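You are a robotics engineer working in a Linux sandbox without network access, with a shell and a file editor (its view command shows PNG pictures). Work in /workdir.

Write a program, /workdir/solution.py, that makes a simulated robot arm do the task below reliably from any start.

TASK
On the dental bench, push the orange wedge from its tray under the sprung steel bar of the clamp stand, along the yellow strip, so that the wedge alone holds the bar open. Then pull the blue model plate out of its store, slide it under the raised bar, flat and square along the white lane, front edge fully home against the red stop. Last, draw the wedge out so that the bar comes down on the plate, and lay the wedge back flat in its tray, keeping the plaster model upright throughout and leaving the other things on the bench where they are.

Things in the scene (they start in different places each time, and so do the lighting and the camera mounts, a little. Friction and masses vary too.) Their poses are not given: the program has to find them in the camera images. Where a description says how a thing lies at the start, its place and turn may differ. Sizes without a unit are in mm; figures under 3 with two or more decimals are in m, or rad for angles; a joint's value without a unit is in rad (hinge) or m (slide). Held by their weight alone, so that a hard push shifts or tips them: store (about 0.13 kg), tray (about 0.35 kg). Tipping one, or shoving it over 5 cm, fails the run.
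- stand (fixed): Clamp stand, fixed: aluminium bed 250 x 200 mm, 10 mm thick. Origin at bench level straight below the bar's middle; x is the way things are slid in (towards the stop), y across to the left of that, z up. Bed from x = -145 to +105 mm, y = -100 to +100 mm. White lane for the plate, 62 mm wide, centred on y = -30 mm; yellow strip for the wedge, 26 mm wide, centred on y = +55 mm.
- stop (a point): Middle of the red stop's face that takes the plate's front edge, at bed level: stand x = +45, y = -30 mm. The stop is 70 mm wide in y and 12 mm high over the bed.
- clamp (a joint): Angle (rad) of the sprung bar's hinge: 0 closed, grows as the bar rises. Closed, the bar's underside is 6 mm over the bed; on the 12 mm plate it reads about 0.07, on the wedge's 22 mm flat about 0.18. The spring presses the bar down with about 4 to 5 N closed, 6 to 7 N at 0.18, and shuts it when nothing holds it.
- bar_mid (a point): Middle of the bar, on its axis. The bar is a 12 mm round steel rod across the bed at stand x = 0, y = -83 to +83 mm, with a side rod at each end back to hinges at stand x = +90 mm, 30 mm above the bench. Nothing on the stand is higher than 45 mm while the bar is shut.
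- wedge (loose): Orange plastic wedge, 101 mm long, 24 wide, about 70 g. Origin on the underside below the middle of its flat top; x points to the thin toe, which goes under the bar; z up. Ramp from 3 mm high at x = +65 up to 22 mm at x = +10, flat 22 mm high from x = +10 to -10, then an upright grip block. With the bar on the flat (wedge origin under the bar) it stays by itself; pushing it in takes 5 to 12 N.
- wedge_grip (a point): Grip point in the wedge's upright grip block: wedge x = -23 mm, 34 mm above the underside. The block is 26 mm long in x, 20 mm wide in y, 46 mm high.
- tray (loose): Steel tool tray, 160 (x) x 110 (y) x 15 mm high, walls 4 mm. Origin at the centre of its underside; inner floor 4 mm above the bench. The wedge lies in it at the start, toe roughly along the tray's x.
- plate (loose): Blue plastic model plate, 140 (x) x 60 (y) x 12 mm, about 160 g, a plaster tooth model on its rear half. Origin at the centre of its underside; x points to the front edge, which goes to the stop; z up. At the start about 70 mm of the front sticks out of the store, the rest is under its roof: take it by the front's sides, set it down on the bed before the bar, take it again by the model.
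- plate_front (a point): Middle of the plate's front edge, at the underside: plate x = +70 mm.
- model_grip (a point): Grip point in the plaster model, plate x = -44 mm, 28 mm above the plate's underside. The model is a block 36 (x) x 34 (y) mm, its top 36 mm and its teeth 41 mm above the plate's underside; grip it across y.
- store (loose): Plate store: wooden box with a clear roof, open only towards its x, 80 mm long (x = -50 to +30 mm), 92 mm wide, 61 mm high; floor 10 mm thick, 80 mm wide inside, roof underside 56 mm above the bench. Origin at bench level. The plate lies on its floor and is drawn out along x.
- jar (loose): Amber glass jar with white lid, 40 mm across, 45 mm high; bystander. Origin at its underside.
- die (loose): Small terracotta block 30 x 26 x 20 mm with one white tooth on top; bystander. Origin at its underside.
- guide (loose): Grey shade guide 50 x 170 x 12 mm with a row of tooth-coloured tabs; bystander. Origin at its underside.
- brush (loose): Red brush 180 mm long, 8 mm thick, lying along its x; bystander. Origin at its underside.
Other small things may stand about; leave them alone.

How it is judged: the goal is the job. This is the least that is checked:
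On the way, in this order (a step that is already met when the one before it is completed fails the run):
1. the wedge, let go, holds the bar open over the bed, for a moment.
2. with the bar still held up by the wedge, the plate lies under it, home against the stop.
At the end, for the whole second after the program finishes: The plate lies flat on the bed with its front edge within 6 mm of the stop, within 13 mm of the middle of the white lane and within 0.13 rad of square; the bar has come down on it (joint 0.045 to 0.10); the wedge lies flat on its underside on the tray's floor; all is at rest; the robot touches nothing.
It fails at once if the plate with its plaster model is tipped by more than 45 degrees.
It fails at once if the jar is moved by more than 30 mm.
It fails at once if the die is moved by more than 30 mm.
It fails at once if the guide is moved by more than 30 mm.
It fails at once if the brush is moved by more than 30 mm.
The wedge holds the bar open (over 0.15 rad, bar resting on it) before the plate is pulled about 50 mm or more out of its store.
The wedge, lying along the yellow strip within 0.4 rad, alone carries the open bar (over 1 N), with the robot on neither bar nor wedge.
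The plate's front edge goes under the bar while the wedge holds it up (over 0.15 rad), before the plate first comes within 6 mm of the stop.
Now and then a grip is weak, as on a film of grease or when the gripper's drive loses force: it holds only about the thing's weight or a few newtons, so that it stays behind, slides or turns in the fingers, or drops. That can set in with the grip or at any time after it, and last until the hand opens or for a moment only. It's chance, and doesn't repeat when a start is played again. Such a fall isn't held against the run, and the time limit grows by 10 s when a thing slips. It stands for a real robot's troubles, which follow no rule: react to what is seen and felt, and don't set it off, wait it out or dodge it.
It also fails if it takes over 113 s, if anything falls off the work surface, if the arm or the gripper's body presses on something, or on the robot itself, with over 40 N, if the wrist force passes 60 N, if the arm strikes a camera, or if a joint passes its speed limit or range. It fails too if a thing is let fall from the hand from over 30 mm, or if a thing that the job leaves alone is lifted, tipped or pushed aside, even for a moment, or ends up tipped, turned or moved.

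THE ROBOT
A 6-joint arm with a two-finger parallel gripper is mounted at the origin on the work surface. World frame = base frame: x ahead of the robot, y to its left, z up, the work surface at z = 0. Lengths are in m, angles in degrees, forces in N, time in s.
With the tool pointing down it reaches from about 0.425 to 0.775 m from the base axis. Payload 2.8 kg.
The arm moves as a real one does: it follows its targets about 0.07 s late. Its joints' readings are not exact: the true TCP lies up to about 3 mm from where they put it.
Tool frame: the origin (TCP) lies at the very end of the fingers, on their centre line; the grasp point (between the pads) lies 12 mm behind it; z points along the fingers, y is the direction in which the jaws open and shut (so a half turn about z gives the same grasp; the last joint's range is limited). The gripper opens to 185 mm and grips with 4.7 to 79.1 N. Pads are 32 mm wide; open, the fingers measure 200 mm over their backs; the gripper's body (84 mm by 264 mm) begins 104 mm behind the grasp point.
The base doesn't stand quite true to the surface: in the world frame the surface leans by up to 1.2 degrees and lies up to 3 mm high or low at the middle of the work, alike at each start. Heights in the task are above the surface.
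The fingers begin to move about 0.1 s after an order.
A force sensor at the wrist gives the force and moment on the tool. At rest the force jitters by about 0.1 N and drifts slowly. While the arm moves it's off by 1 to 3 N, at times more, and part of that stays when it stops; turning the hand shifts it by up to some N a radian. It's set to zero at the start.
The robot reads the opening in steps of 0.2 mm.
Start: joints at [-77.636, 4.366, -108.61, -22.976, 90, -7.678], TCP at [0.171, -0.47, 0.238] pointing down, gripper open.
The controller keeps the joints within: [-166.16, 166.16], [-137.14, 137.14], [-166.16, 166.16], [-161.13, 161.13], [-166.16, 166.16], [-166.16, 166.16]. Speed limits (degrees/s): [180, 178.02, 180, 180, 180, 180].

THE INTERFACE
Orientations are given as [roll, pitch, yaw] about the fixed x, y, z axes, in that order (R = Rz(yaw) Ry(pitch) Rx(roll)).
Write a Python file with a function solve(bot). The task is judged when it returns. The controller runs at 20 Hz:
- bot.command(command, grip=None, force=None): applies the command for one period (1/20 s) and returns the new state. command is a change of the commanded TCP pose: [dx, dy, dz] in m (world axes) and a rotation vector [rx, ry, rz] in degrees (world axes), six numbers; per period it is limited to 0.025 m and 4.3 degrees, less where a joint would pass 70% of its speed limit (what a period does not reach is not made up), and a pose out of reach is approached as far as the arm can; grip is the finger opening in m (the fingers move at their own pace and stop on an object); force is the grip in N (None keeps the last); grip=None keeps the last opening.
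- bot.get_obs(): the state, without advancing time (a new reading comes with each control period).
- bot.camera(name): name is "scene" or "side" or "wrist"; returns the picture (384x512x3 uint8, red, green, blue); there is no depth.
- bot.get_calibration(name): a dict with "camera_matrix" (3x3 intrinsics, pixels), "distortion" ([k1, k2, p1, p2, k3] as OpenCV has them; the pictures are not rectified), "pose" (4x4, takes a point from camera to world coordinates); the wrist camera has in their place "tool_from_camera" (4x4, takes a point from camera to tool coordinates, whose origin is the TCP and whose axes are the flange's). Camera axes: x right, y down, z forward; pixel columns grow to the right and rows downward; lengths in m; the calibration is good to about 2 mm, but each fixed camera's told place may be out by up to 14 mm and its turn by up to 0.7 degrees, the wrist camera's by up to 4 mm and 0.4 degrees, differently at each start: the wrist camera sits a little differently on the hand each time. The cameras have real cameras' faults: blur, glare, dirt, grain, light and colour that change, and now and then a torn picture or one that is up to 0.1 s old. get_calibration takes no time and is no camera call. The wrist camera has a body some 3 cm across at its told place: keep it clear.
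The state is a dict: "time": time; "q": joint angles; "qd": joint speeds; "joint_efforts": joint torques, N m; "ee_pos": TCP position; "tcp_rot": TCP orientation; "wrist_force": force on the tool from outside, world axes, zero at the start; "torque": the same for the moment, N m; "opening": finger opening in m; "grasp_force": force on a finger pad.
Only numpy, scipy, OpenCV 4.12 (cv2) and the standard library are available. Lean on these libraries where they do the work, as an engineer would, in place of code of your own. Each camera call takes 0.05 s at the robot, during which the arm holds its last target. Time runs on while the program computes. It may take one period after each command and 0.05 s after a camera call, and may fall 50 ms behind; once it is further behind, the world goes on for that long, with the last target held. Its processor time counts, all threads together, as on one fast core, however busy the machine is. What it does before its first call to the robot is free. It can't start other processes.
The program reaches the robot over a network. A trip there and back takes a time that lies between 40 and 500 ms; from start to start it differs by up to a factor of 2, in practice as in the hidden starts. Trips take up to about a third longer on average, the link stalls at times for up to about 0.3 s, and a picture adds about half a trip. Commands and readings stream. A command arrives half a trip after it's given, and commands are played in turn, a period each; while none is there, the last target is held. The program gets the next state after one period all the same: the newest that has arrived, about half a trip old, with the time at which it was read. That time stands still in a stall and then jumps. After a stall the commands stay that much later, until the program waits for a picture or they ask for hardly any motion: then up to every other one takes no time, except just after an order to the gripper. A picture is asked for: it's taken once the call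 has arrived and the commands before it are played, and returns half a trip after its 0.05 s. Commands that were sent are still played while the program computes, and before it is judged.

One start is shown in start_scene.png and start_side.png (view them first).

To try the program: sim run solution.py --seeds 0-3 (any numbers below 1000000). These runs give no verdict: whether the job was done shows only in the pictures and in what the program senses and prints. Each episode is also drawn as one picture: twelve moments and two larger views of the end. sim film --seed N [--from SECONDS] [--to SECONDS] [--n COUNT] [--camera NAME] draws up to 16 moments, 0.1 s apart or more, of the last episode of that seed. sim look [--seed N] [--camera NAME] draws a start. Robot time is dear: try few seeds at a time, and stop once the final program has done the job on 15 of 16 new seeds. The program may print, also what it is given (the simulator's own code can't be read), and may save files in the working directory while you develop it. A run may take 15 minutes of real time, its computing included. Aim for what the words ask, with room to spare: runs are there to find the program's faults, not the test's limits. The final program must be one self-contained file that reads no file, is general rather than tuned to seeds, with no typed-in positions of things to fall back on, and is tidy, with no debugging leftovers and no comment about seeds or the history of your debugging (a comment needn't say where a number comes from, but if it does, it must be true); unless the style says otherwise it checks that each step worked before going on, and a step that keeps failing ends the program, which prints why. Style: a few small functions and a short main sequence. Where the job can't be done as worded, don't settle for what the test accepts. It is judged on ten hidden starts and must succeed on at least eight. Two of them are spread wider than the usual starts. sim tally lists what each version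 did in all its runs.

View /workdir/start_scene.png

View /workdir/start_side.png

```bash
cd /workdir; ls -la; sim --help; sim run --help; sim look --help; sim film --help; nproc; python3 -V
```

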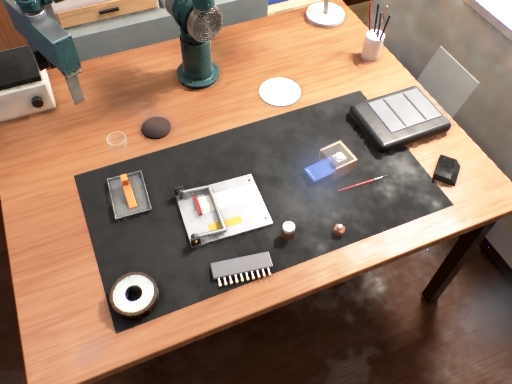

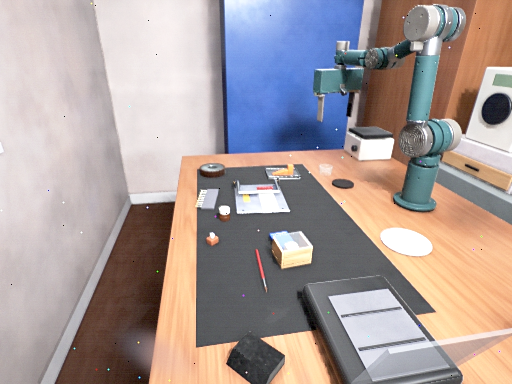

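```text
total 548
drwxr-xr-x  3 agent agent   4096 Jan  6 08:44 .
drwxr-xr-x 23 root  root    4096 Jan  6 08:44 ..
drwxr-xr-x  2 agent agent   4096 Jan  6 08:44 pics
-rw-r--r--  1 agent agent 243167 Jan  1  1970 start_scene.png
-rw-r--r--  1 agent agent 301461 Jan  1  1970 start_side.png
usage: sim [-h] {run,look,film,tally} ...

positional arguments:
  {run,look,film,tally}

options:
  -h, --help            show this help message and exit
usage: sim run [-h] [--seeds SEEDS] [--film] program

positional arguments:
  program

options:
  -h, --help     show this help message and exit
  --seeds SEEDS
  --film
usage: sim look [-h] [--seed SEED] [--camera CAMERA]

options:
  -h, --help       show this help message and exit
  --seed SEED
  --camera CAMERA
usage: sim film [-h] [--seed SEED] [--from START] [--to STOP] [--n N]
                [--camera CAMERA]

options:
  -h, --help       show this help message and exit
  --seed SEED
  --from START
  --to STOP
  --n N
  --camera CAMERA
4
Python 3.13.15
```

```bash
cd /workdir; for s in 0 1 2 3 4 5 6 7; do sim look --seed $s --camera scene; done; sim look --seed 0 --camera wrist; ls pics; python3 -c "import cv2,scipy,numpy;print(cv2.__version__,scipy.__version__,numpy.__version__)"; python3 -c "import matplotlib"
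```

```text
picture: /workdir/pics/look_1.png
picture: /workdir/pics/look_2.png
picture: /workdir/pics/look_3.png
picture: /workdir/pics/look_4.png
picture: /workdir/pics/look_5.png
picture: /workdir/pics/look_6.png
picture: /workdir/pics/look_7.png
picture: /workdir/pics/look_8.png
picture: /workdir/pics/look_9.png
look_1.png
look_2.png
look_3.png
look_4.png
look_5.png
look_6.png
look_7.png
look_8.png
look_9.png
4.12.0 1.16.1 2.3.5
Traceback (most recent call last):
  File "<string>", line 1, in <module>
    import matplotlib
ModuleNotFoundError: No module named 'matplotlib'
```

```bash
cd /workdir; python3 -c "
import cv2,numpy as np
I=[cv2.imread(f'pics/look_{i}.png') for i in range(1,10)]
print([i.shape for i in I])
I=[cv2.resize(i,(640,480)) for i in I]
cv2.imwrite('m.png',np.vstack([np.hstack(I[k:k+3]) for k in (0,3,6)]))"
```

View /workdir/m.png

```text
[(384, 512, 3), (384, 512, 3), (384, 512, 3), (384, 512, 3), (384, 512, 3), (384, 512, 3), (384, 512, 3), (384, 512, 3), (384, 512, 3)]
```

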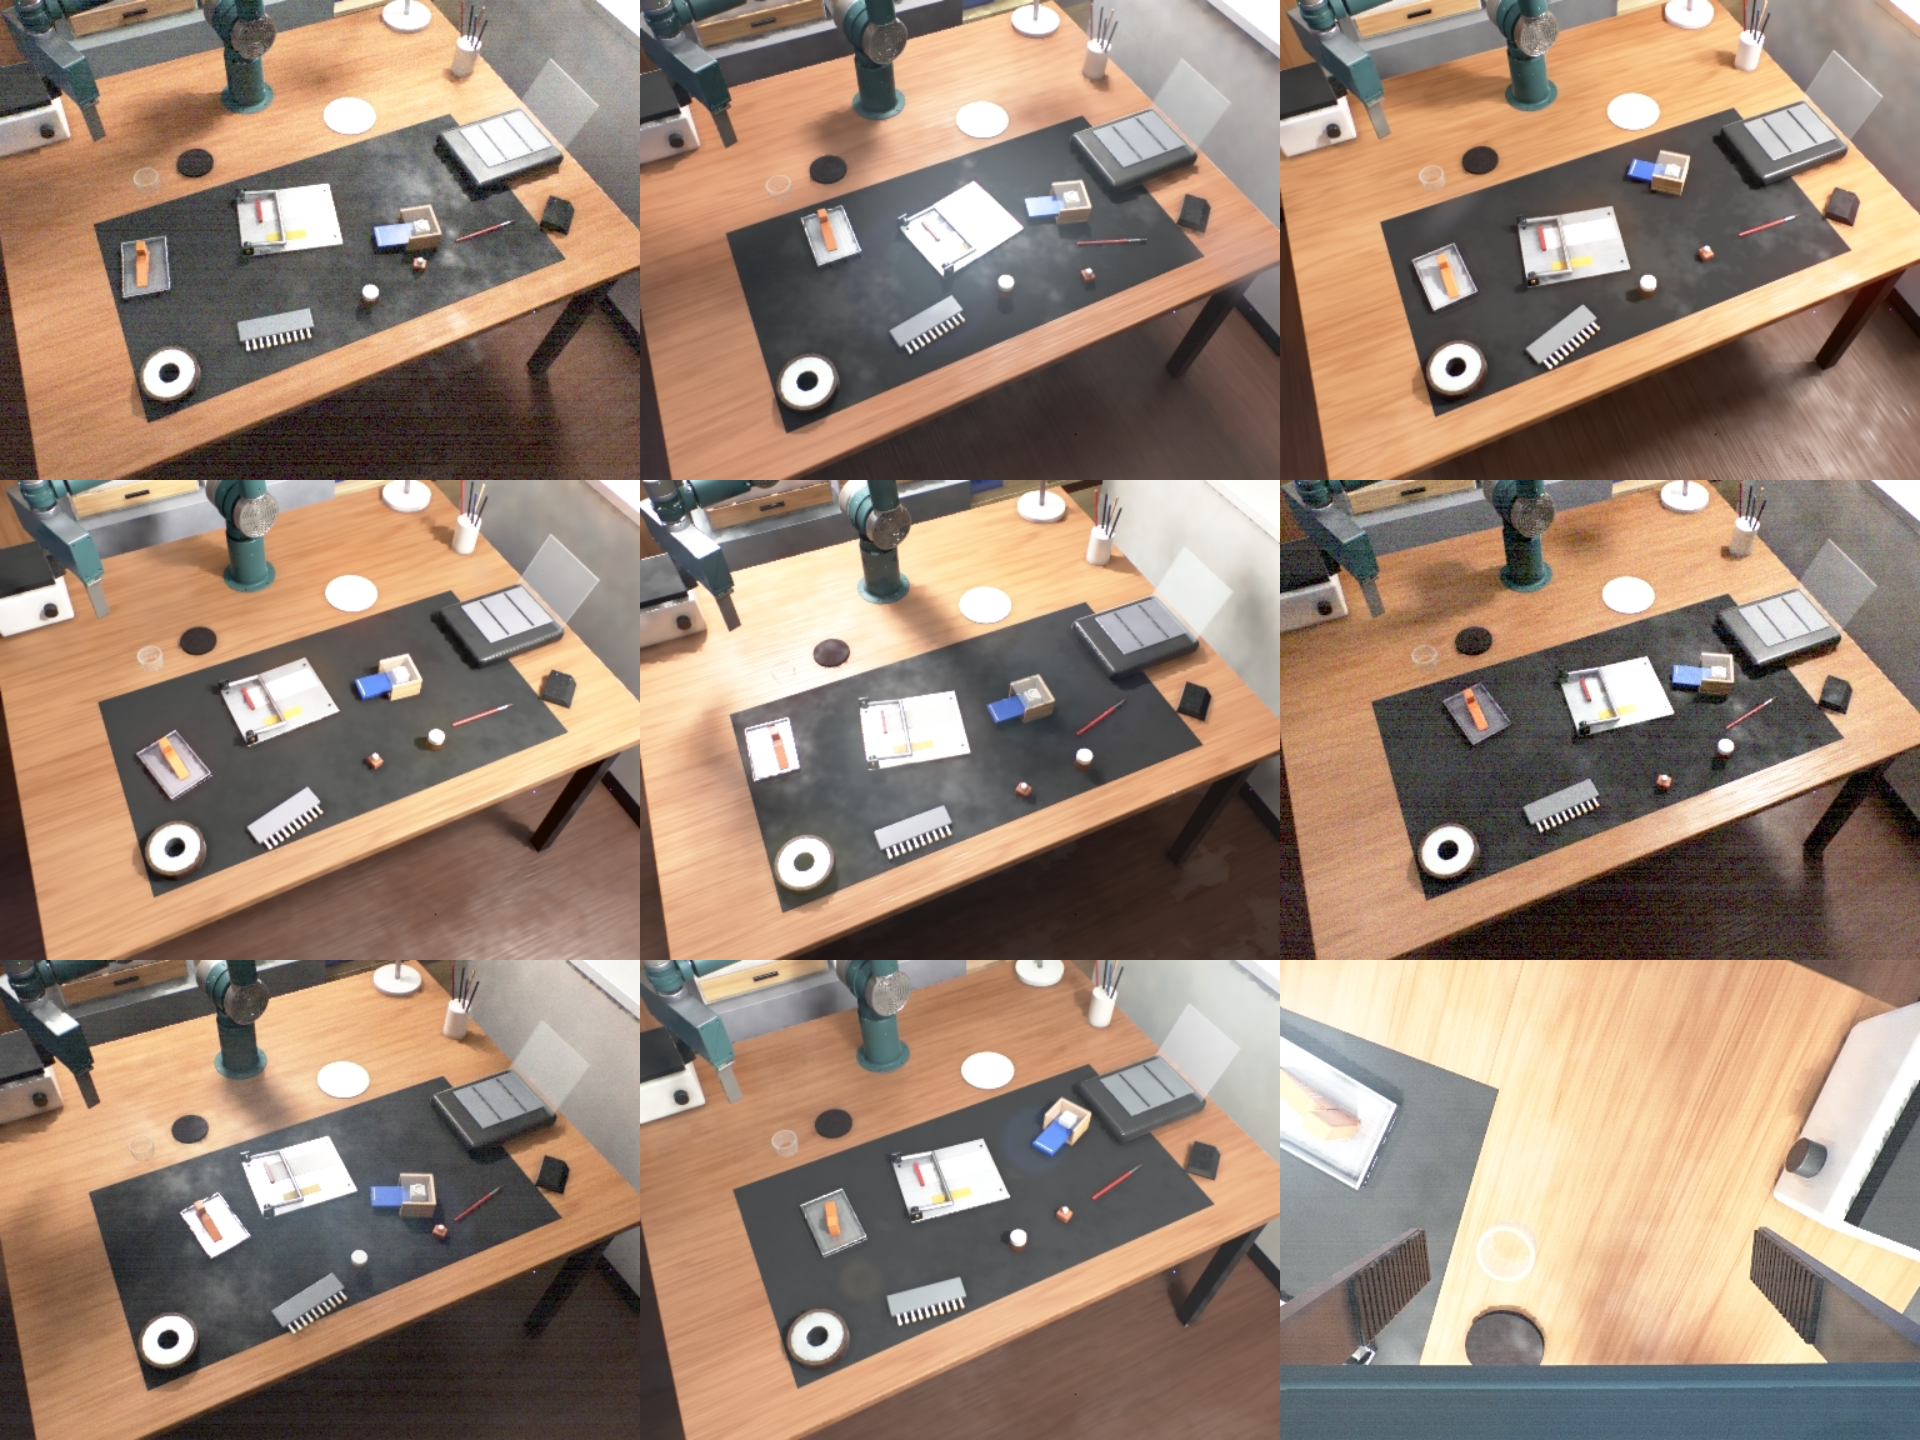

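```bash
cd /workdir; mkdir -p d; cat > probe.py <<'E'
import numpy as np, cv2, pickle
def solve(bot):
    np.set_printoptions(precision=4,suppress=True)
    print(bot.get_obs())
    for n in ('scene','side','wrist'): print(n,bot.get_calibration(n))
    for n in ('scene','side','wrist'):
        bot.camera(n); print(bot.get_obs()['time'])
    for i in range(12):
        o=bot.command([0.005,0,0,0,0,0]); print(o['time'],o['ee_pos'])
    for i in range(12):
        o=bot.command([0.0,0,0,0,0,0]); print(o['time'],o['ee_pos'])
E
sim run probe.py --seeds 0
```

```text
seed 0: ran (3.58 s)
  peaks (forces smoothed over 0.04 s; joint_speed as a share of its limit): {'wrist_N': 1.46, 'joint_speed': 0.07}
  printed:
    {'time': 0.0, 'q': array([ -77.6368,    4.397 , -108.6576,  -22.9454,   89.9999,   -7.679 ]), 'qd': array([ 0.0181, -0.0133, -0.0518,  0.0055, -0.0386, -0.0131]), 'joint_efforts': array([  0.231 , -27.5478,  23.7587,  -5.4411,   0.0118,   0.0163]), 'ee_pos': array([ 0.1713, -0.4692,  0.2377]), 'tcp_rot': array([-179.9855,    0.1082,  -69.9577]), 'wrist_force': array([0., 0., 0.]), 'torque': array([-0.0001, -0.0009,  0.0005]), 'grasp_force': 0.0, 'opening': 0.18456899999999998}
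    scene {'camera_matrix': array([[486.88,   0.  , 249.18],
           [  0.  , 486.88, 194.3 ],
           [  0.  ,   0.  ,   1.  ]]), 'distortion': array([0.0161, 0.    , 0.    , 0.    , 0.    ]), 'pose': array([[ 0.3962,  0.7417, -0.5412,  1.3966],
           [ 0.9182, -0.3187,  0.2354, -0.3865],
           [ 0.0021, -0.5901, -0.8073,  1.2527],
           [ 0.    ,  0.    ,  0.    ,  1.    ]])}
    side {'camera_matrix': array([[305.52,   0.  , 260.46],
           [  0.  , 305.52, 193.34],
           [  0.  ,   0.  ,   1.  ]]), 'distortion': array([0., 0., 0., 0., 0.]), 'pose': array([[-0.9791,  0.0544, -0.196 ,  0.8431],
           [ 0.2004,  0.4214, -0.8845,  0.9546],
           [ 0.0345, -0.9052, -0.4235,  0.5327],
           [ 0.    ,  0.    ,  0.    ,  1.    ]])}
    wrist {'camera_matrix': array([[312.728,   0.   , 257.1  ],
           [  0.   , 312.368, 194.532],
           [  0.   ,   0.   ,   1.   ]]), 'distortion': array([-0.0547,  0.0613, -0.0006,  0.001 , -0.0202]), 'tool_from_camera': array([[ 0.001 , -0.9698, -0.2439,  0.0777],
           [ 1.    ,  0.0008,  0.0006,  0.0083],
           [-0.0004, -0.2439,  0.9698, -0.2104],
           [ 0.    ,  0.    ,  0.    ,  1.    ]])}
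    0.225
    0.575
    0.8667
    0.9167 [ 0.1713 -0.4696  0.2382]
    0.95 [ 0.1713 -0.4696  0.2382]
    1.05 [ 0.1713 -0.4696  0.2382]
    1.0917 [ 0.1713 -0.4696  0.2382]
    1.1417 [ 0.1723 -0.4697  0.2387]
    1.1917 [ 0.1756 -0.4701  0.2401]
    1.225 [ 0.1786 -0.4704  0.2409]
    1.275 [ 0.184  -0.4707  0.2415]
    1.3083 [ 0.1876 -0.4708  0.2414]
    1.3583 [ 0.1931 -0.4709  0.241 ]
    1.4333 [ 0.201  -0.4705  0.24  ]
    1.4583 [ 0.2036 -0.4703  0.2397]
    1.5083 [ 0.2087 -0.4701  0.2393]
    1.5917 [ 0.2172 -0.4699  0.2389]
    1.6083 [ 0.2188 -0.4699  0.2389]
    1.6583 [ 0.2239 -0.4699  0.2388]
    1.7083 [ 0.2288 -0.4698  0.2387]
    1.7833 [ 0.2324 -0.4699  0.2386]
    1.8333 [ 0.2325 -0.4698  0.2385]
    1.8917 [ 0.2325 -0.4698  0.2384]
    1.9417 [ 0.2325 -0.4698  0.2384]
    1.9833 [ 0.2325 -0.4698  0.2384]
    2.0083 [ 0.2325 -0.4698  0.2384]
    2.0583 [ 0.2325 -0.4698  0.2384]
seed 0 drawn, picture: /workdir/pics/film_1_0.png
1 run
```

```bash
cd /workdir; cat > probe.py <<'E'
import numpy as np, cv2, pickle, time
from scipy.spatial.transform import Rotation as Rot
def down(yaw): return Rot.from_euler('xyz',[180,0,yaw],degrees=True)
def solve(bot):
    np.set_printoptions(precision=4,suppress=True)
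    o=bot.get_obs(); P=np.array(o['ee_pos']); R=Rot.from_euler('xyz',o['tcp_rot'],degrees=True)
    cal={n:bot.get_calibration(n) for n in ('scene','side','wrist')}
    log=[]; traj=[]
    def move(p,yaw,grip=None):
        nonlocal P,R
        d=np.array(p)-P; r=(down(yaw)*R.inv()).as_rotvec(degrees=True)
        n=int(max(np.linalg.norm(d)/.016*1.5,np.linalg.norm(r)/3.5*1.5,8))
        s=np.linspace(0,1,n+1); s=np.diff(3*s**2-2*s**3)
        for k in s: traj.append(bot.command(np.r_[d*k,r*k],grip=grip))
        P=np.array(p); R=down(yaw)
        for k in range(6): traj.append(bot.command(np.zeros(6)))
    def snap(n='wrist'):
        im=bot.camera(n); o=bot.get_obs(); log.append((n,im,o))
        print(n,round(o['time'],2),o['ee_pos'],o['ee_pos']-P,o['tcp_rot'],o['wrist_force'],o['opening'])
    snap('scene'); snap('side'); snap()
    sc=log[0][1]; hsv=cv2.cvtColor(cv2.GaussianBlur(sc,(3,3),0),cv2.COLOR_RGB2HSV)
    def w(px,z):
        c=cal['scene']; v=c['pose'][:3,:3]@np.linalg.solve(c['camera_matrix'],[*px,1]); t=c['pose'][:3,3]
        return t+v*(z-t[2])/v[2]
    PX={0:[(141,268),(280,218),(395,236)],4:[(137,270),(265,248),(370,228)],1:[(186,232),(310,230),(405,207)]}
    seed=int(open('seed.txt').read())
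    a,b,c=[w(np.array(p)/1.25,.02) for p in PX[seed]]
    print(a,b,c)
    move([a[0],a[1],.15],0); snap()
    move([a[0],a[1],.08],0,.06); snap()
    move([b[0],b[1],.2],-90,.185); snap()
    move([b[0],b[1],.12],-90); snap()
    move([b[0],b[1],.12],0); snap()
    move([b[0],b[1],.12],90); snap()
    move([b[0],b[1]+.04,.07],-90,.1); snap()
    move([c[0],c[1],.15],-90,.185); snap()
    move([c[0],c[1],.09],-90,.1); snap()
    pickle.dump((cal,log,traj),open(f'd/survey{seed}.pkl','wb'))
    I=[cv2.cvtColor(l[1],cv2.COLOR_RGB2BGR) for l in log[3:]]
    cv2.imwrite(f'd/survey{seed}.png',np.vstack([np.hstack(I[k:k+3]) for k in (0,3,6)]))
E
for s in 0 4; do echo $s > seed.txt; sim run probe.py --seeds $s; done
```

```text
seed 0: ran (21.67 s, 0.07 s of it while the program computed)
  peaks (forces smoothed over 0.04 s; joint_speed as a share of its limit): {'wrist_N': 4.0, 'joint_speed': 0.53}
  printed:
    scene 0.23 [ 0.1713 -0.4692  0.2377] [ 0.  0. -0.] [-179.9852    0.1089  -69.959 ] [ 0.1476  0.0514 -0.0839] 0.18456899999999998
    side 0.57 [ 0.1713 -0.4696  0.2382] [ 0.0001 -0.0004  0.0004] [-179.993     0.0542  -69.9595] [-0.0505  0.0058 -0.2873] 0.18456899999999998
    wrist 0.87 [ 0.1713 -0.4696  0.2382] [ 0.0001 -0.0004  0.0004] [-179.9927    0.0551  -69.9573] [-0.0445 -0.0645 -0.2765] 0.18456899999999998
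    [ 0.476  -0.4383  0.02  ] [ 0.465  -0.0704  0.02  ] [0.6339 0.1756 0.02  ]
    wrist 2.99 [ 0.4768 -0.4386  0.1513] [ 0.0008 -0.0003  0.0013] [179.9208  -0.1447   0.0566] [-2.7907 -1.1825 -0.1855] 0.18456899999999998
    wrist 4.08 [ 0.4768 -0.439   0.081 ] [ 0.0008 -0.0006  0.001 ] [179.9582  -0.1291   0.0366] [-2.8614 -0.9592  0.077 ] 0.061522999999999994
    wrist 6.62 [ 0.4649 -0.0712  0.2012] [-0.     -0.0008  0.0012] [-179.9157   -0.0933  -90.054 ] [0.7158 0.0166 0.0296] 0.18456899999999998
    wrist 7.62 [ 0.4663 -0.0711  0.1217] [ 0.0013 -0.0007  0.0017] [-179.915    -0.1269  -89.9875] [ 0.8701  0.0178 -0.3219] 0.18456899999999998
    wrist 10.11 [ 0.4652 -0.0704  0.1208] [ 0.0002 -0.0001  0.0008] [179.9388  -0.0935   0.063 ] [-2.6986 -1.2941  0.2893] 0.18456899999999998
    wrist 12.67 [ 0.464  -0.0706  0.12  ] [-0.001  -0.0002 -0.    ] [-179.922    -0.1303   89.9969] [-2.0777 -4.5583 -0.2857] 0.18456899999999998
    wrist 17.23 [ 0.4653 -0.0308  0.0709] [ 0.0003 -0.0004  0.0009] [-179.9993   -0.0936  -89.9986] [ 0.799  -0.4973  0.2815] 0.100045
    wrist 19.15 [0.6335 0.1761 0.1499] [-0.0004  0.0005 -0.0001] [179.9222  -0.1338 -89.9041] [ 1.1296 -0.4233 -0.0472] 0.18456899999999998
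    wrist 20.19 [0.6345 0.1752 0.0906] [ 0.0005 -0.0004  0.0006] [179.982   -0.1257 -90.0005] [ 0.8884 -0.0823  0.2699] 0.100045
seed 0 drawn, picture: /workdir/pics/film_2_0.png
1 run
seed 4: ran (20.87 s, 0.07 s of it while the program computed)
  peaks (forces smoothed over 0.04 s; joint_speed as a share of its limit): {'wrist_N': 3.85, 'joint_speed': 0.52}
  printed:
    scene 0.22 [ 0.1713 -0.4692  0.2377] [-0. -0.  0.] [-179.9858    0.1088  -69.9579] [0.0026 0.0666 0.1651] 0.18456899999999998
    side 0.53 [ 0.1713 -0.4696  0.2382] [ 0.0001 -0.0004  0.0005] [-179.9926    0.0557  -69.959 ] [ 0.002   0.115  -0.0076] 0.18456899999999998
    wrist 0.78 [ 0.1713 -0.4696  0.2382] [ 0.0001 -0.0004  0.0005] [-179.9931    0.0534  -69.9582] [ 0.0514  0.003  -0.1103] 0.18456899999999998
    [ 0.4578 -0.4405  0.02  ] [ 0.5201 -0.1298  0.02  ] [0.5677 0.1392 0.02  ]
    wrist 2.83 [ 0.4586 -0.441   0.1515] [ 0.0008 -0.0005  0.0015] [179.8858  -0.1707   0.0495] [ 1.4048 -0.0999  0.2353] 0.18456899999999998
    wrist 3.81 [ 0.4586 -0.4409  0.0807] [ 0.0008 -0.0004  0.0007] [179.9834  -0.1064   0.0509] [ 1.4176 -0.384   0.1017] 0.061522999999999994
    wrist 6.32 [ 0.5197 -0.1307  0.2006] [-0.0004 -0.0009  0.0006] [-179.9595   -0.0473  -90.0891] [-0.1207  0.2058  0.2311] 0.18456899999999998
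    wrist 7.28 [ 0.5213 -0.1308  0.1218] [ 0.0012 -0.0009  0.0018] [-179.9094   -0.1541  -89.9964] [0.2633 0.4911 0.0113] 0.18456899999999998
    wrist 9.75 [ 0.5204 -0.1299  0.1211] [ 0.0004 -0.0001  0.0011] [179.932   -0.1247   0.0514] [ 1.5947 -0.4739  0.2238] 0.18456899999999998
    wrist 12.23 [ 0.5193 -0.1299  0.1202] [-0.0007 -0.0001  0.0002] [-179.9495   -0.128    90.0096] [ 2.3871  1.3131 -0.1887] 0.18456899999999998
    wrist 16.68 [ 0.5203 -0.0903  0.0709] [ 0.0003 -0.0005  0.0009] [-179.9987   -0.095   -90.0013] [-0.0343  0.3025  0.2719] 0.100045
    wrist 18.4 [0.5671 0.1401 0.1507] [-0.0005  0.0009  0.0007] [179.9735  -0.1263 -89.8589] [-0.0693  0.4716  0.1098] 0.18456899999999998
    wrist 19.43 [0.5682 0.1387 0.0908] [ 0.0006 -0.0005  0.0008] [179.9917  -0.1254 -90.0083] [0.0153 0.4643 0.0356] 0.100045
seed 4 drawn, picture: /workdir/pics/film_3_4.png
1 run
```

View /workdir/d/survey0.png

View /workdir/d/survey4.png

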